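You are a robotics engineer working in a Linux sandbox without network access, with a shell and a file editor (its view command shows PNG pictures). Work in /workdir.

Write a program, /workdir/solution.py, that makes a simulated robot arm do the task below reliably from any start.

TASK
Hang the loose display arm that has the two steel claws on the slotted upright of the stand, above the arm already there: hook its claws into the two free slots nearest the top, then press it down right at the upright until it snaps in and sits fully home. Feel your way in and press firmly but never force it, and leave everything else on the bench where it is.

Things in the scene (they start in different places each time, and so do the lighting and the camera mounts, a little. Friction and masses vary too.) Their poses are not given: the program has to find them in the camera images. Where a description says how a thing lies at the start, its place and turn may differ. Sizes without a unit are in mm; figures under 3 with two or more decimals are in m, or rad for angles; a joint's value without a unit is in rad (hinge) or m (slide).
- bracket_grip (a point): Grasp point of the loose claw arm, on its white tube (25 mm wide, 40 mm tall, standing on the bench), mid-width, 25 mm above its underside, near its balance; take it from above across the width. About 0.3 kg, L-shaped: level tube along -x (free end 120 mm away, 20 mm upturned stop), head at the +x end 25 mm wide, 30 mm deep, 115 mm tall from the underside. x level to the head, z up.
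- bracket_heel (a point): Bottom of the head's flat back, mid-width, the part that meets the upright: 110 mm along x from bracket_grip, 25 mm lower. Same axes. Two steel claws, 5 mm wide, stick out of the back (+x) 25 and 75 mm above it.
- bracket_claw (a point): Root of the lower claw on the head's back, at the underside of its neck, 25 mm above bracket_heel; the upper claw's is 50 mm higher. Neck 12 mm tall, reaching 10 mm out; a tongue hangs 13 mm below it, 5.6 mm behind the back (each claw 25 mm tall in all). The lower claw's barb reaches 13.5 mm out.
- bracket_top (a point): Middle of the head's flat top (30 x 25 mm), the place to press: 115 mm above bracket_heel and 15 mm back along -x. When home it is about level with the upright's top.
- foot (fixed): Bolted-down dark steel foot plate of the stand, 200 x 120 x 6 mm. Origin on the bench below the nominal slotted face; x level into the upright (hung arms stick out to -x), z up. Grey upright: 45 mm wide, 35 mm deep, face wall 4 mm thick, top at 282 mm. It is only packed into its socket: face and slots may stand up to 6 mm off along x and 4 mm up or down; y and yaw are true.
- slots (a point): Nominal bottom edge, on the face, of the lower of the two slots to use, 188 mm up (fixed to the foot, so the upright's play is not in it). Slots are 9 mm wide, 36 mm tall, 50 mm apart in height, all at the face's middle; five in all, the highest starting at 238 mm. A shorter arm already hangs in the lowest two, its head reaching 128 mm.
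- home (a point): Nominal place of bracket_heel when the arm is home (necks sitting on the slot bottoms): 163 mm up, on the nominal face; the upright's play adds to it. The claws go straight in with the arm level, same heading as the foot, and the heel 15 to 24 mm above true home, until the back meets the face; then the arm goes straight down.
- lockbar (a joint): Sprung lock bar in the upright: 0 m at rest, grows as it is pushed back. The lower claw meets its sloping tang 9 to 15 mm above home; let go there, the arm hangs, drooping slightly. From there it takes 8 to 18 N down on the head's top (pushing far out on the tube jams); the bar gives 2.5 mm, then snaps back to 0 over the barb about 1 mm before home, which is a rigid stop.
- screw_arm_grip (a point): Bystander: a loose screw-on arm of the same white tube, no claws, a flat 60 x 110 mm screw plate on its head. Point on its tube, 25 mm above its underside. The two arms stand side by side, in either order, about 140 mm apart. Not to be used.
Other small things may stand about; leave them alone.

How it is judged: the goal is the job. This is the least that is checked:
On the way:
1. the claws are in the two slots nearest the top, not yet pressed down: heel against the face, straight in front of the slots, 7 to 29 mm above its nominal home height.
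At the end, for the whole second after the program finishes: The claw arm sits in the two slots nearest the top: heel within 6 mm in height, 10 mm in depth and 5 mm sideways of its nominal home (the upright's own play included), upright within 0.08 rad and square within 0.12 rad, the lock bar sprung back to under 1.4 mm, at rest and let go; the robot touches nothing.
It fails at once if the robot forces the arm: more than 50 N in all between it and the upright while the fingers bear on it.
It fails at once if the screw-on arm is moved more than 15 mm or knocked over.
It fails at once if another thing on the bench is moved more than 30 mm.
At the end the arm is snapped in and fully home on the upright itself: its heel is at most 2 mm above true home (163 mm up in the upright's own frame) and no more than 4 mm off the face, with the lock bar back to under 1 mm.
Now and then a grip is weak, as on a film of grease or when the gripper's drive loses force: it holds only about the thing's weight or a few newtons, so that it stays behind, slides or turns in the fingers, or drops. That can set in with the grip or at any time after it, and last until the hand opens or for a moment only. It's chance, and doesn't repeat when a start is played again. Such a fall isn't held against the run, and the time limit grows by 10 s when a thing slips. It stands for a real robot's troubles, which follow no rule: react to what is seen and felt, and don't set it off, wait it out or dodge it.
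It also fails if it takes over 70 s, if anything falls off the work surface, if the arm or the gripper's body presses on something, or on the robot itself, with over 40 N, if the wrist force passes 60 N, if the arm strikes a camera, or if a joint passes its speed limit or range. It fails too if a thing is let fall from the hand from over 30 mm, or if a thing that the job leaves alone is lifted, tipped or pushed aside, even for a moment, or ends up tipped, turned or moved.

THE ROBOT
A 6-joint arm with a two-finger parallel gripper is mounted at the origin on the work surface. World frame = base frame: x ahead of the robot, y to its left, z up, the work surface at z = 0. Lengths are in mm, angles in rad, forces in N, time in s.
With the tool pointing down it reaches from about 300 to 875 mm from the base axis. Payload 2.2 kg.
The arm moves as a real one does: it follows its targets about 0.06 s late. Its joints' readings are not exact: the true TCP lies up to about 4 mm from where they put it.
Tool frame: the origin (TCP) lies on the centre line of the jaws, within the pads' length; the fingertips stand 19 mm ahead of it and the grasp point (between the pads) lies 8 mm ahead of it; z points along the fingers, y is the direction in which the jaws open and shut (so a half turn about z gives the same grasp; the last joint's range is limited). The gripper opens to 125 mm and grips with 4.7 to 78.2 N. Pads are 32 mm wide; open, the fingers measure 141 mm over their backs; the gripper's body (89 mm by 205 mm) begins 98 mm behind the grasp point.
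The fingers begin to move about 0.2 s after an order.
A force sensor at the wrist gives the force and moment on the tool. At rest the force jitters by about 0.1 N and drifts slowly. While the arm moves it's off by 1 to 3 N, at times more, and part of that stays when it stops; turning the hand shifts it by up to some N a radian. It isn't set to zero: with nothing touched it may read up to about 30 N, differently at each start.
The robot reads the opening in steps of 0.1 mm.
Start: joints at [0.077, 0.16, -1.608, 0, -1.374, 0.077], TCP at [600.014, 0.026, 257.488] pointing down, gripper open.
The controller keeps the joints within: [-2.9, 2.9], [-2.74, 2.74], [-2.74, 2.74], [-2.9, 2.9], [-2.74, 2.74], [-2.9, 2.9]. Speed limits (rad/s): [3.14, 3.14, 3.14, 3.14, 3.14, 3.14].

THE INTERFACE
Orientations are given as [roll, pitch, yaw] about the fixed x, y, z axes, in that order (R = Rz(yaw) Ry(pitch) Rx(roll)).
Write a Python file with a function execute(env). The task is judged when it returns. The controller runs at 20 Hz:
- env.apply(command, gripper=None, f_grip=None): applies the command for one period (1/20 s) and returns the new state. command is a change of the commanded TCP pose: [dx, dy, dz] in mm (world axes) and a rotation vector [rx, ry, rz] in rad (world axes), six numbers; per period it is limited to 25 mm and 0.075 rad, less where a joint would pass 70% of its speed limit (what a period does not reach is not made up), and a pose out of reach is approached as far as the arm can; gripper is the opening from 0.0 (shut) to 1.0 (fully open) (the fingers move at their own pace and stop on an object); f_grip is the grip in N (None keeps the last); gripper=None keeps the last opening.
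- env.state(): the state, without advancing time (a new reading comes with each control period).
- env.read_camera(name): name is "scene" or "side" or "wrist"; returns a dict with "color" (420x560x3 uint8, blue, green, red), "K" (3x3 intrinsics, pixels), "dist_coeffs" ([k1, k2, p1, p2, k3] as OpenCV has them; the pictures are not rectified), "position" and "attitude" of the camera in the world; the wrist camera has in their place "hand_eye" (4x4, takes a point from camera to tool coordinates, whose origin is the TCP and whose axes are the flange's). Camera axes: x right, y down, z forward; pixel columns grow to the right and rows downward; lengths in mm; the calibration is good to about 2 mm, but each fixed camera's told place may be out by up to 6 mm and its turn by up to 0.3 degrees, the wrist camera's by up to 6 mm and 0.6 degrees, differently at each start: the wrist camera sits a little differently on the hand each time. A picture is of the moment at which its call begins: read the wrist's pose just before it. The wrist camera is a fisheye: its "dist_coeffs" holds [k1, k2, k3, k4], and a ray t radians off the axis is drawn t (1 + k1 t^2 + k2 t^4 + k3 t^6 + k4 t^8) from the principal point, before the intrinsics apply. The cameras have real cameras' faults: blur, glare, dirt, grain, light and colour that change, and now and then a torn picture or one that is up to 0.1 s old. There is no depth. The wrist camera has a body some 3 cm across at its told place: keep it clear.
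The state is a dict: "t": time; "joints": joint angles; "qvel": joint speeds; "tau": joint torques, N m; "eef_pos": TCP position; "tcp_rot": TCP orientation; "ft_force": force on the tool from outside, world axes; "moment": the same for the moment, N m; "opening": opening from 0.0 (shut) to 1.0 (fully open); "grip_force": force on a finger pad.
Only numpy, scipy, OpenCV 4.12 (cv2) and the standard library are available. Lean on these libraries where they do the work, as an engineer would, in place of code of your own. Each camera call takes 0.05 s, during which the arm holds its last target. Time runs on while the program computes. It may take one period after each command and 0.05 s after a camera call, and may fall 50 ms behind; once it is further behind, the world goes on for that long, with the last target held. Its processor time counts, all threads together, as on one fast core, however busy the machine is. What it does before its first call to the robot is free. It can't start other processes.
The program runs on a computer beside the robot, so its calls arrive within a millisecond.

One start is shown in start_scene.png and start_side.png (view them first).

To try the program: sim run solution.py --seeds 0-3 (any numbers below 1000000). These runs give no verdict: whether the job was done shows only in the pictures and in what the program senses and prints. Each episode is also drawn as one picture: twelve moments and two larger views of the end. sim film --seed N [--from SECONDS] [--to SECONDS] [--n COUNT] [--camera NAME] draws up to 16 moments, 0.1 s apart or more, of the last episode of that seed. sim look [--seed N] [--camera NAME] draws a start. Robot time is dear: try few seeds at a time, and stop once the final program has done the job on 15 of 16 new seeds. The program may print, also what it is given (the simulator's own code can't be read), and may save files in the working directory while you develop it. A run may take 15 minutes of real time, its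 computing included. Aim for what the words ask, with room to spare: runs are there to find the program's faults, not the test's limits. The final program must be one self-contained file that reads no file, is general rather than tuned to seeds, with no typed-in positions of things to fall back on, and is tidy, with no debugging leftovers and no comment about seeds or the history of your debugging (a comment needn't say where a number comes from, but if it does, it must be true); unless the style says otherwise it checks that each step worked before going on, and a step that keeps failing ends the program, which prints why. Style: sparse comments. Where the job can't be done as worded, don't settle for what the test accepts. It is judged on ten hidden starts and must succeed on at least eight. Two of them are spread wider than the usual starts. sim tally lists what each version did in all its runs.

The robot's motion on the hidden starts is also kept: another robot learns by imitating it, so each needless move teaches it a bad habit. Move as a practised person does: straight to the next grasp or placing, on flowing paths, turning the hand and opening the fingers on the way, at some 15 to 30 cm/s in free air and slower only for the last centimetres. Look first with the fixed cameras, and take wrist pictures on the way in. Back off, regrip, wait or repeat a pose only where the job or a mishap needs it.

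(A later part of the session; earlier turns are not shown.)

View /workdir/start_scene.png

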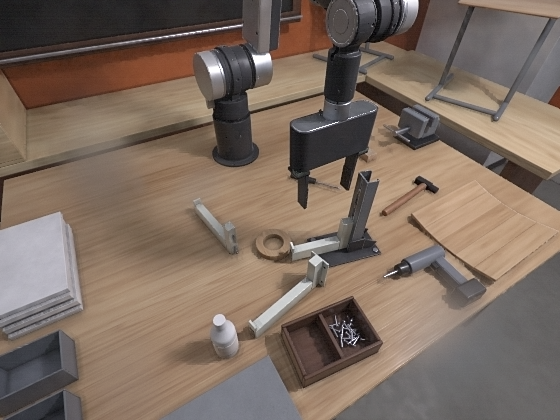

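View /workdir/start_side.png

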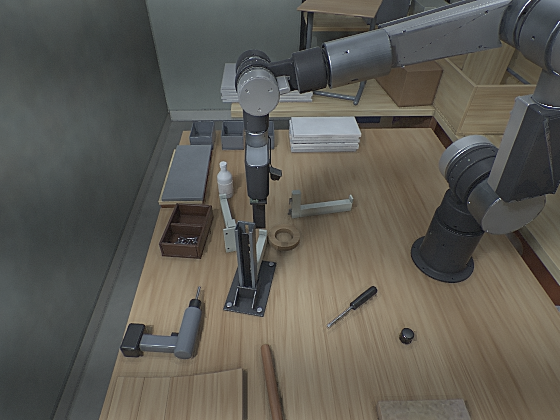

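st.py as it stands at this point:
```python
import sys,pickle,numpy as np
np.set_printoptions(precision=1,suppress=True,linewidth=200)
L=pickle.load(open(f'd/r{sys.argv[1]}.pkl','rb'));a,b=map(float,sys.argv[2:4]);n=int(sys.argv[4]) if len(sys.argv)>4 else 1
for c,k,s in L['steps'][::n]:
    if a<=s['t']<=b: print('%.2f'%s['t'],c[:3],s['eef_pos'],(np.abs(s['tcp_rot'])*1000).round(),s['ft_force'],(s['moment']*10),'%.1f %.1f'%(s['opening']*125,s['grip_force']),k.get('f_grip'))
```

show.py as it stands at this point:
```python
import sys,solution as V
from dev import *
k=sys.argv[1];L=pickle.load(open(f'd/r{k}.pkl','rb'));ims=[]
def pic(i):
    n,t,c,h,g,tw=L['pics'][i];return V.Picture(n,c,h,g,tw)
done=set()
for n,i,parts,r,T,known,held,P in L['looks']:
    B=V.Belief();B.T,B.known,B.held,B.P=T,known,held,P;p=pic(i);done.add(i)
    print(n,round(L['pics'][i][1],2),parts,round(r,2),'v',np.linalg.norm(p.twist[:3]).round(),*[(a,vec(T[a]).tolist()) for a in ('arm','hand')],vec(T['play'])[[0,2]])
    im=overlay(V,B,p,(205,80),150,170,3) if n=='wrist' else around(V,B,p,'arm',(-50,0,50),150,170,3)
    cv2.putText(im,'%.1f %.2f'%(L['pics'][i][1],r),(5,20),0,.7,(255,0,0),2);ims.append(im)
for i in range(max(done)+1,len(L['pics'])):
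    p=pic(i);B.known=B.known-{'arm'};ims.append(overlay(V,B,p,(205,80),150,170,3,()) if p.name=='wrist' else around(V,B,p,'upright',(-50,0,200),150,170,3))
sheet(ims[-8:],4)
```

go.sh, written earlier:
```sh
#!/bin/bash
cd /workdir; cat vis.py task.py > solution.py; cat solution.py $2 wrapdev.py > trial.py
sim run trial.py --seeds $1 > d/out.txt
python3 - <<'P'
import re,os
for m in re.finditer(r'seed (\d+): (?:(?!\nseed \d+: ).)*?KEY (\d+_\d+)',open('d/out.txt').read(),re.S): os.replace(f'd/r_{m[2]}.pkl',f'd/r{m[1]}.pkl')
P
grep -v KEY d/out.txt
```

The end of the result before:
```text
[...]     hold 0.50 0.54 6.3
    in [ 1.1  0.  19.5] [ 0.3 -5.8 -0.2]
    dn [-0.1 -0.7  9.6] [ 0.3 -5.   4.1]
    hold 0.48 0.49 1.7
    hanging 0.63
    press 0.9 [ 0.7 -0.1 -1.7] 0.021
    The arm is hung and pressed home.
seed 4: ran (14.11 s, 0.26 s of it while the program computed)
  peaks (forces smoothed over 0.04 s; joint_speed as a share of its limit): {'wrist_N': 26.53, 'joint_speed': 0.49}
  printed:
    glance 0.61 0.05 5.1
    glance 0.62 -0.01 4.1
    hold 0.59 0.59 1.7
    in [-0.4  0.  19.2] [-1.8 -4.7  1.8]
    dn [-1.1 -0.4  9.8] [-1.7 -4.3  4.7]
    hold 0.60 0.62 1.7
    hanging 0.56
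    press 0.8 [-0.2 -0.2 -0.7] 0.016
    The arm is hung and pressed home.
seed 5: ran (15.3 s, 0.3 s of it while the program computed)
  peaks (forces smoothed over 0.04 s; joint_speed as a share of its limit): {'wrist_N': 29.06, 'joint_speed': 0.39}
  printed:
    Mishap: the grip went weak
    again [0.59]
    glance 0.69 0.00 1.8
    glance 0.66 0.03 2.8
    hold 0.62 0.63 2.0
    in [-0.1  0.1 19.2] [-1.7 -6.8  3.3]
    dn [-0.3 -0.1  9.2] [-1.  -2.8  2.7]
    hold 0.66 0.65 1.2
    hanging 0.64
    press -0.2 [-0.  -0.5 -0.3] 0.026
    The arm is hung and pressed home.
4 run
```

```bash
cd /workdir; ./go.sh 6-17 | grep -v -e drawn -e printed | sed 's/(forces.*limit)//' | tr -s ' ' | tr '\n' '|' | sed 's/seed /\nseed /g'
```

```text

seed 6: ran (22.7 s, 1.5 s of it while the program computed)| peaks : {'wrist_N': 8.26, 'joint_speed': 0.51}| glance 0.53 0.05 4.1| glance 0.39 -0.01 5.2| hold 0.53 0.54 3.7| in [ 3. -0.2 19.3] [-0.8 -4.6 1.4]| dn [ 3.3 -0.1 8.9] [ 0.2 -1.9 1.3]| hold 0.43 0.52 7.3| The arm has shifted in the fingers.| Mishap: the arm is not on the upright| hanging 0.33| Mishap: the arm is not on the upright| hanging 0.33| again [0.17, 0.19, 0.22, 0.26, 0.29, 0.15, 0.2, 0.22, 0.18, 0.21, 0.23, 0.16, 0.2, 0.18, 0.18, 0.15, 0.17, 0.17, 0.14, 0.17]| again [0.17, 0.2, 0.22, 0.27, 0.29, 0.17, 0.32, 0.17, 0.29, 0.21, 0.19, 0.14, 0.2, 0.17, 0.19, 0.2, 0.13, 0.16, 0.21, 0.25]| again [0.17, 0.16, 0.22, 0.25, 0.3, 0.2, 0.24, 0.19, 0.2, 0.21, 0.22, 0.14, 0.2, 0.17, 0.16, 0.13, 0.18, 0.14, 0.18, 0.16]| Stopped: the claw arm is not to be found standing on the bench|
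seed 7: ran (13.97 s, 0.32 s of it while the program computed)| peaks : {'wrist_N': 27.27, 'joint_speed': 0.53}| glance 0.62 0.01 4.9| glance 0.45 0.05 5.2| hold 0.48 0.50 1.7| in [ 1.3 0. 19.3] [-0.4 -4.6 1.4]| dn [ 0.2 -0.8 9.4] [ 0.2 -5.5 4.7]| hold 0.47 0.49 2.3| hanging 0.53| press 2.3 [-1.2 -0.6 1.3] 0.023| The arm is hung and pressed home.|
seed 8: ran (15.58 s, 0.28 s of it while the program computed)| peaks : {'wrist_N': 27.56, 'joint_speed': 0.46}| Mishap: the grip went weak| again [0.51]| glance 0.54 0.05 4.3| glance 0.59 0.04 5.3| hold 0.59 0.59 2.3| in [-0.7 -0. 19.5] [ 0.8 -4.6 0.5]| dn [-1.5 -0.5 9.4] [ 0.5 -4.7 3.7]| hold 0.60 0.62 3.5| hanging 0.66| press -0.1 [-0.4 -0.5 -0.5] 0.023| The arm is hung and pressed home.|
seed 9: ran (17.02 s, 1.22 s of it while the program computed)| peaks : {'wrist_N': 13.42, 'joint_speed': 0.55}| glance 0.51 0.17 11.9| hold 0.50 0.54 4.7| glance 0.52 0.16 13.0| hold 0.59 0.61 5.5| hold 0.55 0.60 7.7| in [-1.4 0.1 19.3] [ 0.2 -5.8 -0.5]| dn [-1.2 -0.9 16.5] [-0.8 -3.1 9.2]| hold 0.56 0.62 10.3| The arm has shifted in the fingers.| Mishap: the arm is not on the upright| hanging 0.30| again [0.14, 0.19, 0.25, 0.27, 0.3, 0.29, 0.27, 0.27, 0.24, 0.28, 0.11, 0.19, 0.14, 0.23, 0.17, 0.12, 0.28, 0.31]| again [0.14, 0.18, 0.25, 0.27, 0.3, 0.28, 0.27, 0.26, 0.23, 0.28, 0.11, 0.14, 0.16, 0.24, 0.17, 0.14, 0.35, 0.31]| again [0.14, 0.2, 0.24, 0.26, 0.3, 0.28, 0.27, 0.29, 0.24, 0.28, 0.2, 0.15, 0.15, 0.24, 0.17, 0.13, 0.28, 0.31]| Stopped: the claw arm is not to be found standing on the bench|
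seed 10: ran (12.66 s, 0.31 s of it while the program computed)| peaks : {'wrist_N': 26.61, 'joint_speed': 0.58}| glance 0.59 0.01 3.2| glance 0.47 0.02 5.9| hold 0.55 0.56 2.7| in [-1.4 0. 19.4] [-1.4 -5.2 2.4]| dn [-2.5 -0.5 9.3] [-1.6 -4.3 4.7]| hold 0.54 0.57 2.7| hanging 0.64| press 3.0 [-0.1 -0.2 -0.3] 0.019| The arm is hung and pressed home.|
seed 11: ran (13.32 s, 0.33 s of it while the program computed)| peaks : {'wrist_N': 27.93, 'joint_speed': 0.55}| glance 0.52 0.01 3.3| glance 0.54 0.02 3.9| hold 0.55 0.57 2.4| in [-0.2 0. 19.4] [-1.8 -5.2 1.7]| dn [-1. -0.4 9.4] [-1.6 -4.9 4.5]| hold 0.57 0.59 2.4| hanging 0.61| press 1.0 [ 0.5 -0.3 -0.8] 0.026| The arm is hung and pressed home.|
seed 12: ran (13.27 s, 0.33 s of it while the program computed)| peaks : {'wrist_N': 27.39, 'joint_speed': 0.53}| glance 0.61 0.01 1.9| glance 0.57 0.03 4.4| hold 0.56 0.55 1.6| in [ 0.1 0. 19.4] [ 0.3 -6. 1.9]| dn [-0.6 -0.5 9.7] [ 0.1 -4.3 4.8]| hold 0.56 0.58 2.2| hanging 0.61| press 0.3 [-0.6 -0.2 -2.4] 0.008| The arm is hung and pressed home.|
seed 13: ran (13.35 s, 0.35 s of it while the program computed)| peaks : {'wrist_N': 25.99, 'joint_speed': 0.45}| glance 0.61 0.03 2.8| glance 0.65 0.05 3.2| hold 0.59 0.58 2.9| in [-0.1 0.2 19.4] [ 0.3 -5.8 1.4]| dn [-0.6 -0.5 9.5] [ 0.3 -3.6 4.1]| hold 0.60 0.58 2.2| hanging 0.58| press -1.9 [-0.2 0. -0.9] 0.022| The arm is hung and pressed home.|
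seed 14: ran (13.45 s, 0.3 s of it while the program computed)| peaks : {'wrist_N': 26.13, 'joint_speed': 0.51}| glance 0.66 0.00 3.8| glance 0.56 0.03 4.4| hold 0.60 0.61 2.4| in [-0.3 -0.3 19.3] [ 0.7 -5.8 0.6]| dn [-1.6 -0.5 9.6] [ 1.1 -4.7 5.4]| hold 0.58 0.59 0.7| hanging 0.66| press 2.1 [-1.7 0.4 0.8] 0.02| The arm is hung and pressed home.|
seed 15: ran (13.45 s, 0.3 s of it while the program computed)| peaks : {'wrist_N': 28.17, 'joint_speed': 0.27}| glance 0.67 0.03 3.1| glance 0.57 0.05 6.2| hold 0.56 0.56 1.0| in [ 0.1 0.2 19.2] [-0.6 -6.3 0.1]| dn [-0.8 -0.5 9.3] [-0.8 -4. 4.3]| hold 0.56 0.56 2.6| hanging 0.56| press -1.7 [-0.2 -0.9 -0.7] 0.025| The arm is hung and pressed home.|
seed 16: ran (14.53 s, 0.23 s of it while the program computed)| peaks : {'wrist_N': 24.55, 'joint_speed': 0.32}| glance 0.49 0.18 7.8| hold 0.49 0.49 0.4| glance 0.51 0.07 6.8| hold 0.52 0.51 1.6| in [-0. 0.1 19. ] [-1. -6. 0.8]| dn [-1.2 -0.5 9.5] [-0.3 -4.9 4.9]| hold 0.54 0.57 3.6| hanging 0.55| press -0.2 [-0.1 0.4 -1.2] 0.008| The arm is hung and pressed home.|
seed 17: ran (13.96 s, 0.31 s of it while the program computed)| peaks : {'wrist_N': 28.22, 'joint_speed': 0.34}| glance 0.52 0.03 6.4| glance 0.50 0.09 6.1| hold 0.58 0.61 5.0| in [-0.2 0. 19.4] [-0.7 -5.9 2. ]| dn [-1. -0.5 9.5] [-0.5 -4.1 4.2]| hold 0.57 0.62 5.2| hanging 0.64| press -0.7 [-0.1 -0.4 -1.4] 0.014| The arm is hung and pressed home.|12 run|
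```

```bash
cd /workdir; sim film --seed 6 --from 8.5 --to 14 --n 12; sim film --seed 9 --from 8.5 --to 14 --n 12; python3 st.py 6 7 12.5 2; echo; python3 st.py 9 3 12 2; sed -i 's/ims\[-8:\]/ims[int(sys.argv[2]):][:16]/' show.py; python3 show.py 9 0; cp d/v.png d/v1.png; python3 show.py 6 3 | head -24
```

View /workdir/d/v.png

View /workdir/d/v1.png

```text
picture: /workdir/pics/part_0_6.png
picture: /workdir/pics/part_1_9.png
7.19 [ 0. -0. -0.] [534.   67.2 222.4] [3140.    1. 1648.] [-5.2 12.5 -1. ] [ 3.4  2.4 -2. ] 24.7 70.0 70.0
7.29 [ 0.5  0.7 -0.4] [534.2  67.3 222.4] [3140.    1. 1649.] [-5.4 11.7 -0.6] [ 2.6  2.6 -2.1] 24.7 70.0 70.0
7.39 [ 0.5  0.7 -0.3] [535.5  69.1 221.6] [3140.    2. 1647.] [-5.1 13.1 -0.9] [ 4.   2.2 -2. ] 24.7 70.0 70.0
7.49 [ 0.1  1.  -0. ] [536.2  70.5 220.6] [3139.    4. 1646.] [-4.7 12.1 -1.7] [ 3.5  2.1 -2.1] 24.7 70.0 70.0
7.59 [ 0.1  1.  -0. ] [536.4  72.7 220.6] [3139.    4. 1646.] [-5.6 12.1 -1. ] [ 3.7  2.2 -2.2] 24.7 70.0 70.0
7.69 [ 0.1  1.  -0. ] [536.6  74.9 220.9] [3139.    3. 1645.] [-4.9 12.8 -1. ] [ 3.7  2.2 -2.1] 24.7 70.0 70.0
7.79 [ 0.1  1.  -0. ] [536.8  76.8 220.9] [3139.    4. 1645.] [-5.  12.3 -0.9] [ 3.7  2.1 -2. ] 24.7 70.0 70.0
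7.89 [ 0.1  1.  -0. ] [537.   78.8 220.9] [3139.    4. 1645.] [-5.6 12.7 -0.7] [ 3.7  2.4 -2.1] 24.7 70.0 70.0
7.99 [ 0.1  1.  -0. ] [537.1  80.8 220.9] [3139.    4. 1645.] [-5.2 12.6 -1.4] [ 3.7  2.3 -2. ] 24.7 70.0 70.0
8.09 [ 0.1  1.  -0. ] [537.3  82.8 220.9] [3139.    4. 1645.] [-5.1 12.2 -1.2] [ 3.7  2.3 -2. ] 24.7 70.0 70.0
8.19 [ 0.1  1.  -0. ] [537.5  84.8 220.9] [3139.    4. 1645.] [-5.3 12.3 -0.8] [ 3.4  2.3 -2. ] 24.7 70.0 70.0
8.29 [ 0.1  1.  -0. ] [537.7  86.8 220.9] [3140.    4. 1645.] [-5.3 12.3 -1.4] [ 3.8  2.3 -2.1] 24.7 70.0 70.0
8.39 [ 0.1  1.  -0. ] [537.8  88.8 220.9] [3140.    4. 1645.] [-5.2 12.4 -1.3] [ 3.7  2.3 -2.1] 24.7 70.0 70.0
8.49 [ 0.1  1.  -0. ] [538.   90.8 220.9] [3140.    4. 1645.] [-5.  12.5 -1.1] [ 3.5  2.1 -2. ] 24.7 70.0 70.0
8.59 [ 0.1  1.  -0. ] [538.2  92.8 220.9] [3140.    4. 1645.] [-5.2 12.3 -0.9] [ 3.6  2.2 -2.1] 24.7 70.0 70.0
8.69 [ 0.1  0.7 -0. ] [538.2  93.  221. ] [3139.    7. 1645.] [-6.   7.9  0.4] [-6.8  3.7 -2.2] 24.7 70.0 70.0
8.79 [-0.  -0.1 -1. ] [538.3  93.4 221. ] [3139.    6. 1644.] [-5.4 10.7 -0.4] [-1.7  3.5 -2.1] 24.7 70.0 70.0
8.89 [ 0.  0. -1.] [538.8  93.3 219.6] [3141.    5. 1644.] [-5.9 10.2  0. ] [-1.8  2.8 -2.3] 24.7 70.0 70.0
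8.99 [ 0.  0. -1.] [538.6  93.3 217.1] [3141.    4. 1644.] [-4.8 10.2 -0.1] [-2.   2.4 -2.5] 24.7 70.0 70.0
9.09 [ 0.  0. -1.] [538.2  93.3 214.6] [3140.    4. 1644.] [-4.9 10.4  0. ] [-0.6  2.5 -2.3] 24.7 70.0 70.0
9.19 [ 0.  0. -1.] [538.2  93.3 212.4] [3140.    4. 1644.] [-5.2 10.4  0.5] [ 0.1  2.4 -2. ] 24.7 70.0 70.0
9.29 [ 0.  0. -1.] [538.1  93.2 210.2] [3140.    3. 1645.] [-5.  10.6  0.3] [ 0.5  2.4 -2.3] 24.7 70.0 70.0
9.49 [0. 0. 0.] [538.   93.1 208.7] [3139.    3. 1645.] [-4.8 11.2 -0.8] [ 0.4  1.6 -2.4] 24.7 70.0 70.0
9.59 [0. 0. 0.] [538.   93.1 208.7] [3139.    3. 1645.] [-4.9 11.3 -0.6] [ 0.8  1.6 -2.5] 24.7 70.0 70.0
9.69 [0.  0.  0.2] [538.3  93.5 209.2] [3140.    3. 1644.] [-5.2 12.6  2. ] [ 3.9  2.4 -2. ] 40.0 0.0 70.0
9.79 [0.  0.  3.6] [537.6  93.3 208.8] [3138.    3. 1645.] [-4.1 12.6  0.8] [ 4.2  1.2 -2.2] 45.2 0.0 70.0
9.89 [0.  0.  8.9] [535.2  92.6 215.5] [3132.    5. 1645.] [-5.8 13.1 -1.4] [ 3.7  2.5 -2.2] 45.9 0.0 70.0
9.99 [ 0.   0.  12.3] [536.6  92.9 236.4] [3135.    4. 1645.] [-5.7 12.4 -0.2] [ 3.9  2.  -2.3] 46.0 0.0 70.0
10.09 [ 0.1  1.  12.5] [537.9  93.3 263. ] [3139.    3. 1645.] [-5.6 13.   2.7] [ 4.   2.1 -2.1] 46.0 0.0 70.0
10.19 [ 0.4  4.8 11.3] [538.7  94.7 288.7] [3141.    3. 1648.] [-5.6 10.7  1.4] [ 2.2  2.3 -2.1] 46.0 0.0 30
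10.29 [0.7 8.7 6.5] [540.4 105.  311. ] [3139.    2. 1650.] [-4.5 10.7  2.9] [ 2.7  2.1 -2.1] 46.0 0.0 30
10.39 [ 0.7 10.   1.6] [542.6 123.3 324.2] [3136.    0. 1650.] [-6.  12.1  2.2] [ 3.7  2.1 -2. ] 40.0 0.0 30
10.49 [0.7 9.7 0. ] [543.5 143.6 325.6] [3138.    0. 1649.] [-5.6 14.1  1.6] [ 4.   2.1 -2. ] 16.1 0.0 30
10.59 [0.5 6.7 0. ] [543.9 162.5 323.8] [3141.    1. 1648.] [-5.1 12.3  1.5] [ 4.8  2.2 -2. ] 2.1 0.0 30
10.69 [0.2 2.4 0. ] [544.4 175.5 322.9] [3141.    1. 1646.] [-5.1 13.1  1.1] [ 5.4  2.1 -2. ] 0.5 0.0 30
10.79 [0.  0.1 0. ] [544.5 179.3 322.6] [3140.    2. 1646.] [-5.2 12.9  1.4] [ 4.6  2.2 -2.1] 0.5 0.0 30
10.89 [ 0.   0.  -1.2] [544.6 178.9 322.7] [3140.    2. 1648.] [-5.  12.2  2.1] [ 3.5  2.1 -2. ] 0.5 0.0 30
10.99 [ 0.   0.  -1.2] [544.8 179.2 321. ] [3141.    2. 1648.] [-5.1 12.8  2. ] [ 4.   2.1 -2.1] 0.5 0.0 30
11.09 [ 0.   0.  -1.2] [544.4 179.1 317.4] [3140.    2. 1648.] [-5.5 12.9  1.7] [ 4.1  2.3 -2. ] 0.5 0.0 30
11.19 [ 0.   0.  -1.2] [544.4 179.  314.4] [3140.    2. 1648.] [-4.9 12.1  1.4] [ 3.7  2.1 -2.1] 0.5 0.0 30
11.29 [ 0.   0.  -1.2] [544.4 179.1 311.7] [3140.    2. 1648.] [-5.4 12.3  1.9] [ 3.9  2.2 -2.1] 0.5 0.0 30
11.39 [ 0.   0.  -1.2] [544.4 179.1 309.1] [3140.    2. 1648.] [-5.5 12.7  1.7] [ 3.9  2.2 -2. ] 0.5 0.0 30
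11.49 [ 0.   0.  -1.2] [544.5 179.  306.6] [3140.    2. 1648.] [-4.9 12.4  2.3] [ 3.8  2.2 -2.2] 0.5 0.0 30
11.59 [ 0.   0.  -1.2] [544.4 179.1 304. ] [3140.    2. 1648.] [-5.1 12.1  1.9] [ 3.9  2.3 -2.1] 0.5 0.0 30
11.69 [ 0.   0.  -1.2] [544.4 179.1 301.5] [3140.    2. 1648.] [-4.3 12.1  1.8] [ 4.   2.1 -2. ] 0.5 0.0 30
11.79 [ 0.   0.  -1.2] [544.5 179.1 299. ] [3140.    2. 1648.] [-5.  12.3  2. ] [ 3.9  2.2 -2.1] 0.5 0.0 30
11.89 [ 0.   0.  -1.2] [544.5 179.1 296.5] [3140.    2. 1648.] [-5.2 12.4  1.8] [ 3.9  2.3 -2. ] 0.5 0.0 30
11.99 [ 0.   0.  -1.2] [544.5 179.1 294. ] [3140.    2. 1648.] [-5.3 12.   1.7] [ 4.   2.1 -2. ] 0.5 0.0 30
12.09 [ 0.   0.  -1.2] [544.5 179.1 291.5] [3140.    2. 1648.] [-5.2 12.3  1.8] [ 3.8  2.2 -2. ] 0.5 0.0 30
12.19 [0.  0.  0.2] [544.3 179.3 289. ] [3140.    2. 1647.] [-4.8 12.7  1.4] [ 4.   1.9 -2.1] 0.5 0.0 30
12.29 [0.  0.  2.8] [544.2 179.2 288.7] [3139.    3. 1647.] [-4.5 12.   1.4] [ 3.9  1.5 -2.1] 0.5 0.0 30
12.39 [0.  0.  6.4] [542.8 178.8 293.1] [3134.    5. 1647.] [-5.5 12.7 -0.6] [ 3.8  2.6 -2.1] 0.5 0.0 30
12.49 [0.  0.  7.5] [543.7 179.1 308.2] [3137.    4. 1647.] [-4.4 12.9  1.2] [ 3.9  2.  -2.1] 0.5 0.0 30

3.05 [0. 0. 0.] [ 544.9 -260.7   37.3] [3140.    3. 1226.] [-5.9 -2.6 -1.8] [ 1.  -2.7 -0.5] 24.7 70.0 70.0
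3.15 [0.  0.  0.9] [ 544.9 -260.7   37.4] [3140.    3. 1227.] [-5.4 -3.4 -9.4] [ 0.6 -1.2  0.2] 24.7 70.0 70.0
3.25 [0.  0.  4.1] [ 544.3 -260.3   38.8] [3138.    2. 1227.] [ -4.9  -3.2 -12.7] [ 1.  -1.7  0. ] 24.8 52.0 70.0
3.35 [0.  0.  8.4] [ 543.3 -259.9   48. ] [3136.    2. 1227.] [ -5.7  -3.9 -12.1] [ 0.1 -0.9  0.2] 24.7 70.0 70.0
3.45 [ 0.   0.  17.8] [ 544.1 -260.2   67.3] [3137.    2. 1227.] [ -5.3  -3.8 -14.6] [-0.5 -3.2  0.1] 24.7 70.0 70.0
3.70 [ 0.   0.  18.8] [ 551.2 -262.9  113.7] [3128.    4. 1227.] [  4.6  -7.4 -11.1] [ -4.6 -15.9  -0.2] 24.7 70.0 70.0
3.80 [ 0.   0.  12.5] [ 537.6 -257.9  129.3] [3121.    2. 1227.] [-14.3  -1.3 -14.3] [ 4.2 11.7  0.3] 24.7 70.0 70.0
3.90 [ 0.   0.  12.5] [ 547.1 -261.3  161.2] [3138.    3. 1227.] [-3.2 -4.7 -8.7] [-0.5 -4.7 -0. ] 24.7 70.0 70.0
4.00 [ 0.1  0.1 10.8] [ 545.5 -260.6  185.3] [3141.    3. 1227.] [ -5.4  -2.5 -11.4] [ 1.3 -0.2  0.1] 24.7 70.0 70.0
4.10 [1.6 2.  7.1] [ 546.3 -260.7  206.5] [3140.    4. 1229.] [ -6.4  -5.3 -10.1] [-0.8 -0.3  0.1] 24.7 70.0 70.0
4.20 [4.3 5.5 2.9] [ 550.4 -256.5  220.1] [3139.    4. 1242.] [-6.5 -4.2 -8.8] [-1.3  0.2 -0.1] 24.7 70.0 70.0
4.30 [7.1 9.  0.3] [ 559.4 -244.1  224.6] [3141.    4. 1276.] [-7.1 -5.1 -9.3] [-1.4  0.9 -0. ] 24.7 70.0 70.0
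4.40 [ 8.6 10.9  0. ] [ 574.  -224.3  223.8] [3140.    3. 1328.] [ -5.7  -3.7 -11.4] [-0.2 -0.7 -0.1] 24.7 70.0 70.0
4.50 [ 8.7 11.   0. ] [ 591.1 -201.5  222.7] [3138.    3. 1389.] [ -5.9  -2.  -11.3] [ 0.9 -1.1 -0.2] 24.7 70.0 70.0
4.60 [ 8.7 11.   0. ] [ 608.7 -179.   222.5] [3138.    3. 1449.] [ -5.2  -2.8 -11.3] [ 0.8 -1.1 -0.1] 24.7 70.0 70.0
4.70 [ 8.7 11.   0. ] [ 626.  -156.8  222.4] [3138.    2. 1510.] [ -4.8  -4.1 -10.9] [ 0.8 -1.1 -0.3] 24.7 70.0 70.0
4.80 [ 8.7 11.  -0. ] [ 643.3 -134.8  222.2] [3137.    2. 1570.] [ -4.8  -4.4 -11.4] [ 0.9 -1.  -0.4] 24.7 70.0 70.0
4.90 [ 7.9 10.7 -0. ] [ 660.5 -112.8  221.9] [3137.    2. 1629.] [ -4.1  -2.4 -10.5] [ 0.9 -1.2 -0.5] 24.7 70.0 70.0
5.00 [ 5.4  9.5 -0. ] [676.  -91.3 221.4] [3137.    2. 1682.] [ -4.   -3.2 -11.5] [ 1.7 -2.3 -0.5] 24.7 70.0 70.0
5.10 [ 2.1  7.5 -0. ] [685.6 -72.4 220.9] [3137.    1. 1719.] [ -3.8  -2.2 -11.2] [ 2.3 -2.6 -0.4] 24.7 70.0 70.0
5.25 [-0.8  7.  -0. ] [688.8 -51.9 222.2] [3137.    2. 1741.] [ -5.2   0.6 -11. ] [ 7.1 -0.8 -0.4] 24.7 70.0 70.0
5.45 [-0.4  4.3  0.1] [687.6 -48.1 224.7] [3139.    2. 1733.] [ -4.8  -7.8 -11. ] [-5.5 -1.1 -0.7] 24.7 70.0 70.0
5.55 [-0.2  3.5  0.1] [686.6 -35.8 224.1] [3138.    2. 1738.] [ -4.2  -0.7 -10.7] [ 3.9 -1.6 -0.5] 24.7 70.0 70.0
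5.65 [-0.2  1.9  0. ] [686.8 -29.  224.4] [3138.    3. 1740.] [ -5.5  -3.6 -11. ] [ 0.7 -1.5 -0.5] 24.7 70.0 70.0
5.75 [-0.1  0.3 -0. ] [686.1 -25.4 224.2] [3137.    4. 1741.] [ -5.5  -2.6 -10.8] [ 2.1 -0.7 -0.6] 24.7 70.0 70.0
5.85 [0. 0. 0.] [685.9 -25.5 224.2] [3137.    3. 1741.] [ -5.5  -3.2 -11.4] [ 0.7 -0.8 -0.5] 24.7 70.0 70.0
6.10 [-0.2  0.9  0.1] [685.8 -25.5 224.1] [3136.    4. 1740.] [ -5.6  -3.4 -11.3] [ 0.6 -0.9 -0.6] 24.7 70.0 70.0
6.20 [-0.2  0.8  0.1] [685.4 -24.8 224.1] [3136.    4. 1740.] [ -5.6  -3.4 -11.8] [ 0.4 -1.2 -0.6] 24.7 70.0 70.0
6.30 [-0.2  0.9  0. ] [685.  -22.8 224.4] [3136.    5. 1740.] [ -5.4  -3.4 -11.2] [ 1.1 -1.  -0.5] 24.7 70.0 70.0
6.40 [-0.2  1.   0. ] [684.7 -20.8 224.7] [3136.    5. 1741.] [ -5.6  -3.4 -11.4] [ 0.6 -0.9 -0.5] 24.7 70.0 70.0
6.50 [-0.2  1.   0. ] [684.2 -18.5 224.6] [3136.    5. 1741.] [ -4.7  -2.8 -11. ] [ 1.  -1.  -0.6] 24.7 70.0 70.0
6.60 [-0.2  1.   0. ] [683.8 -16.5 224.5] [3135.    5. 1741.] [ -5.6  -3.3 -11.4] [ 0.9 -0.9 -0.5] 24.7 70.0 70.0
6.70 [-0.2  1.   0. ] [683.4 -14.4 224.6] [3135.    5. 1741.] [ -5.1  -3.4 -11.3] [ 0.9 -1.1 -0.5] 24.7 70.0 70.0
6.80 [-0.2  1.   0. ] [682.9 -12.4 224.6] [3135.    5. 1741.] [ -5.5  -3.3 -11.3] [ 0.9 -1.1 -0.5] 24.7 70.0 70.0
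6.90 [-0.2  1.   0. ] [682.5 -10.4 224.5] [3135.    5. 1741.] [ -5.5  -3.3 -11. ] [ 0.9 -0.8 -0.6] 24.7 70.0 70.0
7.00 [-0.2  1.   0. ] [682.5  -8.4 224.5] [3135.    5. 1741.] [ -5.9  -3.4 -11.1] [ 0.8 -1.2 -0.6] 24.7 70.0 70.0
7.10 [-0.2  1.   0. ] [682.2  -6.5 224.6] [3136.    5. 1741.] [ -5.4  -3.6 -11.4] [ 0.8 -1.1 -0.5] 24.7 70.0 70.0
7.20 [-0.2  1.   0. ] [682.   -4.5 224.6] [3136.    5. 1741.] [ -5.1  -3.8 -11.4] [ 0.9 -1.  -0.6] 24.7 70.0 70.0
7.30 [-0.1  0.8  0. ] [681.8  -3.8 224.6] [3136.    4. 1741.] [ -4.9  -7.4 -11.6] [-7.1 -2.  -0.6] 24.7 70.0 70.0
7.40 [ 0.4 -2.8 -1. ] [681.8  -3.8 224.6] [3136.    2. 1740.] [ -4.7 -10.  -11.6] [-12.3  -2.6  -0.6] 24.7 70.0 70.0
7.50 [-0.  -0.1 -1. ] [682.3  -3.8 224.3] [3138.    4. 1742.] [ -5.8  -5.6 -10.4] [-1.8 -0.7 -0.4] 24.7 70.0 70.0
7.60 [ 0.  0. -1.] [682.7  -3.7 222.4] [3139.    4. 1742.] [-5.2 -5.7 -9.2] [-1.5 -1.7 -0.7] 24.7 70.0 70.0
7.70 [ 0.   0.  -0.6] [683.   -3.4 221.6] [3139.    4. 1744.] [-6.1 -6.3 -2.2] [2.4 2.2 0.7] 24.7 70.0 70.0
7.90 [0. 0. 0.] [682.9  -3.4 220.3] [3139.    5. 1743.] [-5.8 -5.3 -2.5] [4.2 1.5 0.5] 24.7 70.0 70.0
8.00 [0. 0. 0.] [682.9  -3.4 220.3] [3139.    5. 1743.] [-5.9 -5.4 -2.1] [4.8 1.4 0.1] 24.7 70.0 70.0
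8.10 [ 0.  -0.   0.2] [682.2  -2.6 218.4] [3137.    6. 1743.] [-5.7 -3.  -8.1] [ 2.1 -0.6 -0.6] 40.0 0.0 70.0
8.20 [0.  0.  3.6] [682.   -3.2 218.2] [3137.    6. 1742.] [-4.3 -3.7 -8.2] [ 1.3 -1.9 -0.6] 45.2 0.0 70.0
8.30 [0.  0.  8.9] [679.1  -3.3 223.1] [3128.    8. 1742.] [ -5.6  -3.5 -10.5] [ 1.5 -0.5 -0.6] 45.9 0.0 70.0
8.40 [-0.   0.1 12.3] [680.1  -3.7 243.8] [3130.    7. 1741.] [-5.8 -3.3 -9.7] [ 1.2 -1.  -0.5] 46.0 0.0 70.0
8.50 [-0.4  2.3 12.4] [681.9  -3.5 271.4] [3136.    6. 1740.] [-6.  -2.7 -6.3] [ 1.3 -1.3 -0.4] 46.0 0.0 70.0
8.60 [-1.1  6.6  9.5] [681.4  -0.3 296.5] [3138.    5. 1736.] [-6.2 -5.2 -6.4] [-0.6 -0.9 -0.6] 46.0 0.0 30
8.70 [-1.6  9.6  4.2] [679.9  13.8 315.2] [3141.    4. 1735.] [-5.8 -3.7 -5.5] [ 0.3 -1.  -0.6] 46.0 0.0 30
8.80 [-1.7  9.9  0.4] [676.3  35.2 322.1] [3140.    4. 1737.] [-6.1 -2.6 -6.1] [ 1.5 -0.4 -0.5] 29.0 0.0 30
8.90 [-1.6  9.2  0. ] [672.5  56.7 322. ] [3138.    4. 1739.] [-4.  -2.3 -7.6] [ 1.8 -0.5 -0.6] 5.7 0.0 30
9.00 [-1.   5.7  0. ] [668.6  75.  321.1] [3135.    3. 1741.] [-5.9 -1.8 -7.8] [ 2.8 -0.5 -0.6] 0.6 0.0 30
9.10 [-0.3  1.6  0. ] [666.6  85.5 320.9] [3134.    2. 1742.] [-6.4 -1.9 -8. ] [ 3.1 -0.7 -0.5] 0.5 0.0 30
9.20 [-0.  0.  0.] [666.4  86.6 321. ] [3134.    1. 1740.] [-5.6 -2.8 -7.5] [ 2.  -0.7 -0.5] 0.5 0.0 30
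9.30 [ 0.   0.  -1.2] [666.6  85.8 320.4] [3135.    0. 1739.] [-5.7 -3.5 -7. ] [ 1.4 -0.9 -0.5] 0.5 0.0 30
9.40 [ 0.   0.  -1.2] [666.5  85.7 317.6] [3135.    0. 1739.] [-5.5 -3.3 -7.9] [ 1.5 -0.9 -0.5] 0.5 0.0 30
9.50 [ 0.   0.  -1.2] [666.4  85.4 315.1] [3135.    0. 1738.] [-6.  -3.7 -7.7] [ 1.6 -0.9 -0.4] 0.5 0.0 30
9.60 [ 0.   0.  -1.2] [666.7  85.4 313. ] [3136.    0. 1738.] [-5.8 -3.2 -7.5] [ 1.5 -0.9 -0.5] 0.5 0.0 30
9.70 [ 0.   0.  -1.2] [666.8  85.4 310.6] [3136.    0. 1738.] [-5.2 -3.1 -7.3] [ 1.5 -1.  -0.6] 0.5 0.0 30
9.80 [ 0.   0.  -1.2] [666.7  85.4 307.7] [3135.    0. 1738.] [-5.3 -3.6 -7.2] [ 1.4 -0.9 -0.5] 0.5 0.0 30
9.90 [ 0.   0.  -1.2] [666.7  85.4 305. ] [3135.    0. 1738.] [-5.  -3.4 -7. ] [ 1.5 -0.8 -0.6] 0.5 0.0 30
10.00 [ 0.   0.  -1.2] [666.8  85.4 302.5] [3135.    0. 1738.] [-5.5 -3.1 -7.5] [ 1.5 -0.9 -0.6] 0.5 0.0 30
10.10 [ 0.   0.  -1.2] [666.8  85.5 299.9] [3135.    0. 1738.] [-5.7 -3.5 -7.3] [ 1.6 -1.  -0.5] 0.5 0.0 30
10.20 [ 0.   0.  -1.2] [666.7  85.5 297.4] [3135.    1. 1738.] [-5.5 -3.3 -7.2] [ 1.5 -1.  -0.7] 0.5 0.0 30
10.30 [0.  0.  0.2] [666.7  85.5 294.9] [3135.    1. 1738.] [-4.8 -3.6 -7.8] [ 1.5 -1.2 -0.6] 0.5 0.0 30
10.40 [0.  0.  2.8] [666.5  85.6 294.4] [3134.    1. 1738.] [-4.6 -3.3 -8.5] [ 1.5 -1.7 -0.5] 0.5 0.0 30
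10.50 [0.  0.  6.4] [665.3  85.4 298.9] [3130.    1. 1738.] [-6.  -3.3 -9.7] [ 1.6 -0.8 -0.6] 0.5 0.0 30
10.60 [0.  0.  7.5] [666.   85.4 313.5] [3131.    1. 1738.] [-5.5 -3.2 -8.5] [ 1.5 -0.9 -0.7] 0.5 0.0 30
10.70 [0.  0.  6.5] [667.5  85.7 331.9] [3137.    1. 1738.] [-5.9 -3.2 -7.9] [ 1.5 -1.  -0.5] 0.5 0.0 30
10.80 [0.  0.  2.9] [667.9  85.8 344.9] [3140.    1. 1738.] [-5.5 -3.3 -6.5] [ 1.4 -0.8 -0.6] 0.5 0.0 30
10.90 [0.  0.  0.2] [667.7  85.7 349.2] [3139.    1. 1738.] [-5.  -3.4 -6.5] [ 1.5 -0.9 -0.5] 0.5 0.0 30
11.00 [0. 0. 0.] [666.9  85.7 348.2] [3136.    1. 1738.] [-5.3 -3.4 -8.1] [ 1.6 -1.  -0.7] 0.5 0.0 30
11.10 [0. 0. 0.] [667.2  85.7 349. ] [3137.    1. 1738.] [-5.4 -3.2 -6.9] [ 1.6 -1.  -0.6] 0.5 0.0 30
11.20 [0. 0. 0.] [667.   85.7 348.3] [3136.    1. 1738.] [-5.2 -3.6 -8. ] [ 1.6 -0.8 -0.5] 0.5 0.0 30
11.30 [0. 0. 0.] [667.   85.7 348.5] [3136.    1. 1738.] [-5.5 -3.4 -7.3] [ 1.4 -1.  -0.6] 0.5 0.0 70.0
11.40 [0. 0. 0.] [666.9  85.6 348.2] [3136.    1. 1738.] [-5.6 -3.5 -7.5] [ 1.5 -0.8 -0.5] 0.5 0.0 70.0
11.50 [0. 0. 0.] [666.8  85.6 347.9] [3135.    1. 1738.] [-5.7 -3.6 -7.4] [ 1.5 -0.8 -0.6] 17.5 0.0 70.0
wrist 0.1 ('fingers', 'foot') 0.76 v 0.0 ('arm', [581.6, -154.4, -0.0, 0.0, 0.0, 1229.8]) ('hand', [0.1, 2.7, -0.5, 1.4, 0.0, 0.3]) [2.2 3.9]
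wrist 1.8 ('fingers', 'arm', 'other') 0.63 v 180.0 ('arm', [581.6, -154.6, -0.0, 0.0, -0.0, 1228.0]) ('hand', [0.6, 3.2, -0.8, 1.1, -0.5, 0.4]) [2.2 4. ]
wrist 2.35 ('arm', 'other') 0.64 v 193.0 ('arm', [582.0, -154.5, -0.0, 0.0, 0.0, 1227.7]) ('hand', [-0.5, 2.7, -0.8, 2.2, -2.1, 0.6]) [2.4 4. ]
scene 3.55 ('arm',) 0.5 v 250.0 ('arm', [110.3, -0.0, 36.6, 3141.5, 2.0, 4.3]) ('hand', [-0.5, 2.8, -0.8, 2.1, -2.2, -0.6]) [2.3 4.2]
side 3.6 ('arm',) 0.5 v 250.0 ('arm', [110.3, -0.0, 36.6, 3141.5, 2.0, 4.3]) ('hand', [-0.5, 2.8, -0.8, 2.1, -2.2, -0.6]) [2.3 4.2]
scene 3.55 ('arm',) 0.54 v 250.0 ('arm', [108.8, -0.0, 40.7, 3140.8, 0.4, 52.4]) ('hand', [-0.7, 2.7, -0.8, 2.1, -2.5, 0.9]) [2.4 4.1]
side 3.6 ('arm',) 0.54 v 250.0 ('arm', [108.8, -0.0, 40.7, 3140.8, 0.4, 52.4]) ('hand', [-0.7, 2.7, -0.8, 2.1, -2.5, 0.9]) [2.4 4.1]
wrist 5.15 ('foot', 'upright') 0.52 v 120.0 ('arm', [110.4, 0.0, 36.1, -3141.5, -1.9, -6.2]) ('hand', [-1.2, 2.7, -1.8, 2.4, -5.3, -0.7]) [2.3 4.4]
scene 5.25 ('arm',) 0.59 v 94.0 ('arm', [110.7, -0.0, 36.1, -3141.2, -3.5, -7.7]) ('hand', [-1.8, 3.1, -1.8, 1.9, -5.4, -2.1]) [2.4 4.2]
side 5.3 ('arm',) 0.59 v 94.0 ('arm', [110.7, -0.0, 36.1, -3141.2, -3.5, -7.7]) ('hand', [-1.8, 3.1, -1.8, 1.9, -5.4, -2.1]) [2.4 4.2]
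scene 5.25 ('arm',) 0.61 v 94.0 ('arm', [112.9, -0.0, 38.9, -3141.0, -2.6, -41.5]) ('hand', [-1.6, 2.7, -1.8, 2.3, -5.1, -1.2]) [2.3 4.3]
side 5.3 ('arm',) 0.61 v 94.0 ('arm', [112.9, -0.0, 38.9, -3141.0, -2.6, -41.5]) ('hand', [-1.6, 2.7, -1.8, 2.3, -5.1, -1.2]) [2.3 4.3]
side 5.85 ('foot', 'upright') 0.54 v 0.0 ('arm', [110.5, -0.1, 36.1, -3141.3, -3.6, -6.9]) ('hand', [-1.8, 3.9, -1.6, 1.1, -6.0, -2.3]) [2.3 4.3]
scene 5.9 ('foot', 'upright') 0.54 v 0.0 ('arm', [110.5, -0.1, 36.1, -3141.3, -3.6, -6.9]) ('hand', [-1.8, 3.9, -1.6, 1.1, -6.0, -2.3]) [2.3 4.3]
wrist 5.95 ('foot', 'upright') 0.54 v 0.0 ('arm', [110.5, -0.1, 36.1, -3141.3, -3.6, -6.9]) ('hand', [-1.8, 3.9, -1.6, 1.1, -6.0, -2.3]) [2.3 4.3]
side 5.85 ('arm',) 0.55 v 0.0 ('arm', [110.2, -0.1, 36.7, -3141.0, -4.8, -7.0]) ('hand', [-1.9, 4.5, -1.3, 0.4, -6.2, -2.3]) [2.6 4.5]
scene 5.9 ('arm',) 0.55 v 0.0 ('arm', [110.2, -0.1, 36.7, -3141.0, -4.8, -7.0]) ('hand', [-1.9, 4.5, -1.3, 0.4, -6.2, -2.3]) [2.6 4.5]
wrist 5.95 ('arm',) 0.55 v 0.0 ('arm', [110.2, -0.1, 36.7, -3141.0, -4.8, -7.0]) ('hand', [-1.9, 4.5, -1.3, 0.4, -6.2, -2.3]) [2.6 4.5]
side 5.85 ('arm',) 0.6 v 0.0 ('arm', [108.8, -0.1, 43.3, -3140.6, -2.9, -75.9]) ('hand', [-1.8, 4.6, -1.1, 0.9, -6.5, -1.2]) [2.5 4.5]
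scene 5.9 ('arm',) 0.6 v 0.0 ('arm', [108.8, -0.1, 43.3, -3140.6, -2.9, -75.9]) ('hand', [-1.8, 4.6, -1.1, 0.9, -6.5, -1.2]) [2.5 4.5]
wrist 5.95 ('arm',) 0.6 v 0.0 ('arm', [108.8, -0.1, 43.3, -3140.6, -2.9, -75.9]) ('hand', [-1.8, 4.6, -1.1, 0.9, -6.5, -1.2]) [2.5 4.5]
wrist 7.7 ('arm',) 0.56 v 0.0 ('arm', [110.1, -0.1, 37.0, -3141.0, -5.1, -7.5]) ('hand', [-2.0, 4.8, -1.0, 0.2, -6.4, -2.3]) [2.7 4.6]
scene 7.75 ('arm',) 0.56 v 0.0 ('arm', [110.1, -0.1, 37.0, -3141.0, -5.1, -7.5]) ('hand', [-2.0, 4.8, -1.0, 0.2, -6.4, -2.3]) [2.7 4.6]
wrist 7.7 ('arm',) 0.62 v 0.0 ('arm', [107.9, -0.1, 46.5, -3140.2, -4.5, -86.5]) ('hand', [-2.0, 4.7, -1.1, 0.3, -6.6, -2.4]) [2.7 4.6]
scene 7.75 ('arm',) 0.62 v 0.0 ('arm', [107.9, -0.1, 46.5, -3140.2, -4.5, -86.5]) ('hand', [-2.0, 4.7, -1.1, 0.3, -6.6, -2.4]) [2.7 4.6]
side 11.55 ('foot', 'upright') 0.52 v 0.0 ('arm', [661.3, 111.0, 175.6, 0.0, -0.0, 1736.0]) ('hand', [-1.6, 4.4, -1.0, 0.5, -6.7, -2.0]) [2.6 4.7]
scene 11.6 ('foot', 'upright') 0.52 v 0.0 ('arm', [661.3, 111.0, 175.6, 0.0, -0.0, 1736.0]) ('hand', [-1.6, 4.4, -1.0, 0.5, -6.7, -2.0]) [2.6 4.7]
wrist 11.65 ('foot', 'upright') 0.52 v 0.0 ('arm', [661.3, 111.0, 175.6, 0.0, -0.0, 1736.0]) ('hand', [-1.6, 4.4, -1.0, 0.5, -6.7, -2.0]) [2.6 4.7]
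side 11.55 ('arm',) 0.3 v 0.0 ('arm', [661.1, 111.1, 173.7, 4.2, 7.2, 1747.1]) ('hand', [-0.9, 4.4, -0.9, 0.4, -6.9, -1.2]) [2.7 4.8]
scene 11.6 ('arm',) 0.3 v 0.0 ('arm', [661.1, 111.1, 173.7, 4.2, 7.2, 1747.1]) ('hand', [-0.9, 4.4, -0.9, 0.4, -6.9, -1.2]) [2.7 4.8]
wrist 11.65 ('arm',) 0.3 v 0.0 ('arm', [661.1, 111.1, 173.7, 4.2, 7.2, 1747.1]) ('hand', [-0.9, 4.4, -0.9, 0.4, -6.9, -1.2]) [2.7 4.8]
wrist 0.1 ('fingers', 'foot') 0.7 v 0.0 ('arm', [473.9, -381.2, 0.0, -0.0, -0.0, -2167.7]) ('hand', [1.5, 1.5, -0.3, 0.5, -0.8, -0.9]) [5.  2.8]
wrist 1.94 ('fingers', 'arm', 'other') 0.57 v 185.0 ('arm', [473.3, -381.2, 0.0, -0.0, -0.0, -2169.2]) ('hand', [3.2, 1.6, -0.1, 0.1, -1.2, -0.8]) [5.1 2.9]
wrist 2.44 ('arm', 'other') 0.59 v 196.0 ('arm', [473.6, -381.1, 0.0, -0.0, -0.0, -2170.0]) ('hand', [2.3, 1.3, -0.5, 0.3, -2.5, -0.6]) [5.2 2.9]
wrist 6.34 ('foot', 'upright') 0.4 v 117.0 ('arm', [-109.6, -0.0, 36.5, 0.0, -3141.6, -0.0]) ('hand', [1.6, 1.5, -0.5, 0.8, -1.5, -0.3]) [5.2 2.9]
side 6.99 ('foot', 'upright') 0.48 v 0.0 ('arm', [-109.7, -0.0, 36.4, -0.0, 3141.3, 0.0]) ('hand', [0.9, 2.4, -0.5, 1.8, -0.8, -0.1]) [5.7 3.1]
scene 7.04 ('foot', 'upright') 0.48 v 0.0 ('arm', [-109.7, -0.0, 36.4, -0.0, 3141.3, 0.0]) ('hand', [0.9, 2.4, -0.5, 1.8, -0.8, -0.1]) [5.7 3.1]
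wrist 7.09 ('foot', 'upright') 0.48 v 0.0 ('arm', [-109.7, -0.0, 36.4, -0.0, 3141.3, 0.0]) ('hand', [0.9, 2.4, -0.5, 1.8, -0.8, -0.1]) [5.7 3.1]
side 6.99 ('arm',) 0.53 v 0.0 ('arm', [-110.7, 0.1, 37.8, -3.7, 3140.3, 1.2]) ('hand', [0.0, 2.0, 2.5, 2.4, -2.0, -1.0]) [5.7 2.9]
scene 7.04 ('arm',) 0.53 v 0.0 ('arm', [-110.7, 0.1, 37.8, -3.7, 3140.3, 1.2]) ('hand', [0.0, 2.0, 2.5, 2.4, -2.0, -1.0]) [5.7 2.9]
wrist 7.09 ('arm',) 0.53 v 0.0 ('arm', [-110.7, 0.1, 37.8, -3.7, 3140.3, 1.2]) ('hand', [0.0, 2.0, 2.5, 2.4, -2.0, -1.0]) [5.7 2.9]
side 6.99 ('arm',) 0.54 v 0.0 ('arm', [-112.1, 0.0, 34.4, -0.9, 3133.1, 0.6]) ('hand', [0.1, 1.7, 0.9, 2.3, -2.2, -0.8]) [5.8 3. ]
scene 7.04 ('arm',) 0.54 v 0.0 ('arm', [-112.1, 0.0, 34.4, -0.9, 3133.1, 0.6]) ('hand', [0.1, 1.7, 0.9, 2.3, -2.2, -0.8]) [5.8 3. ]
wrist 7.09 ('arm',) 0.54 v 0.0 ('arm', [-112.1, 0.0, 34.4, -0.9, 3133.1, 0.6]) ('hand', [0.1, 1.7, 0.9, 2.3, -2.2, -0.8]) [5.8 3. ]
wrist 9.29 ('arm',) 0.43 v 0.0 ('arm', [-110.7, 0.1, 37.8, -2.2, 3139.2, 0.9]) ('hand', [0.2, 1.9, 2.3, 3.0, -2.0, -0.1]) [5.7 2.9]
scene 9.34 ('arm',) 0.43 v 0.0 ('arm', [-110.7, 0.1, 37.8, -2.2, 3139.2, 0.9]) ('hand', [0.2, 1.9, 2.3, 3.0, -2.0, -0.1]) [5.7 2.9]
wrist 9.29 ('arm',) 0.52 v 0.0 ('arm', [-111.5, 0.1, 32.5, -3.7, 3086.9, 1.1]) ('hand', [-0.0, 2.0, 3.1, 2.3, -2.0, -1.1]) [5.7 2.9]
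scene 9.34 ('arm',) 0.52 v 0.0 ('arm', [-111.5, 0.1, 32.5, -3.7, 3086.9, 1.1]) ('hand', [-0.0, 2.0, 3.1, 2.3, -2.0, -1.1]) [5.7 2.9]
side 13.44 ('foot', 'upright') 0.43 v 0.0 ('arm', [546.0, 202.2, 173.9, -0.0, 0.0, 1493.2]) ('hand', [0.3, 2.1, 2.6, 2.7, -2.6, -1.1]) [5.8 3. ]
scene 13.49 ('foot', 'upright') 0.43 v 0.0 ('arm', [546.0, 202.2, 173.9, -0.0, 0.0, 1493.2]) ('hand', [0.3, 2.1, 2.6, 2.7, -2.6, -1.1]) [5.8 3. ]
wrist 13.54 ('foot', 'upright') 0.43 v 0.0 ('arm', [546.0, 202.2, 173.9, -0.0, 0.0, 1493.2]) ('hand', [0.3, 2.1, 2.6, 2.7, -2.6, -1.1]) [5.8 3. ]
side 13.44 ('arm',) 0.33 v 0.0 ('arm', [545.7, 202.4, 173.5, -21.1, 16.7, 1483.8]) ('hand', [0.5, 2.1, 2.4, 3.0, -2.7, -0.5]) [5.8 3. ]
scene 13.49 ('arm',) 0.33 v 0.0 ('arm', [545.7, 202.4, 173.5, -21.1, 16.7, 1483.8]) ('hand', [0.5, 2.1, 2.4, 3.0, -2.7, -0.5]) [5.8 3. ]
wrist 13.54 ('arm',) 0.33 v 0.0 ('arm', [545.7, 202.4, 173.5, -21.1, 16.7, 1483.8]) ('hand', [0.5, 2.1, 2.4, 3.0, -2.7, -0.5]) [5.8 3. ]
side 16.94 ('foot', 'upright') 0.42 v 0.0 ('arm', [546.1, 202.1, 174.0, -0.0, 0.0, 1493.5]) ('hand', [0.5, 2.1, 2.1, 3.2, -3.0, -0.6]) [5.8 3.1]
```

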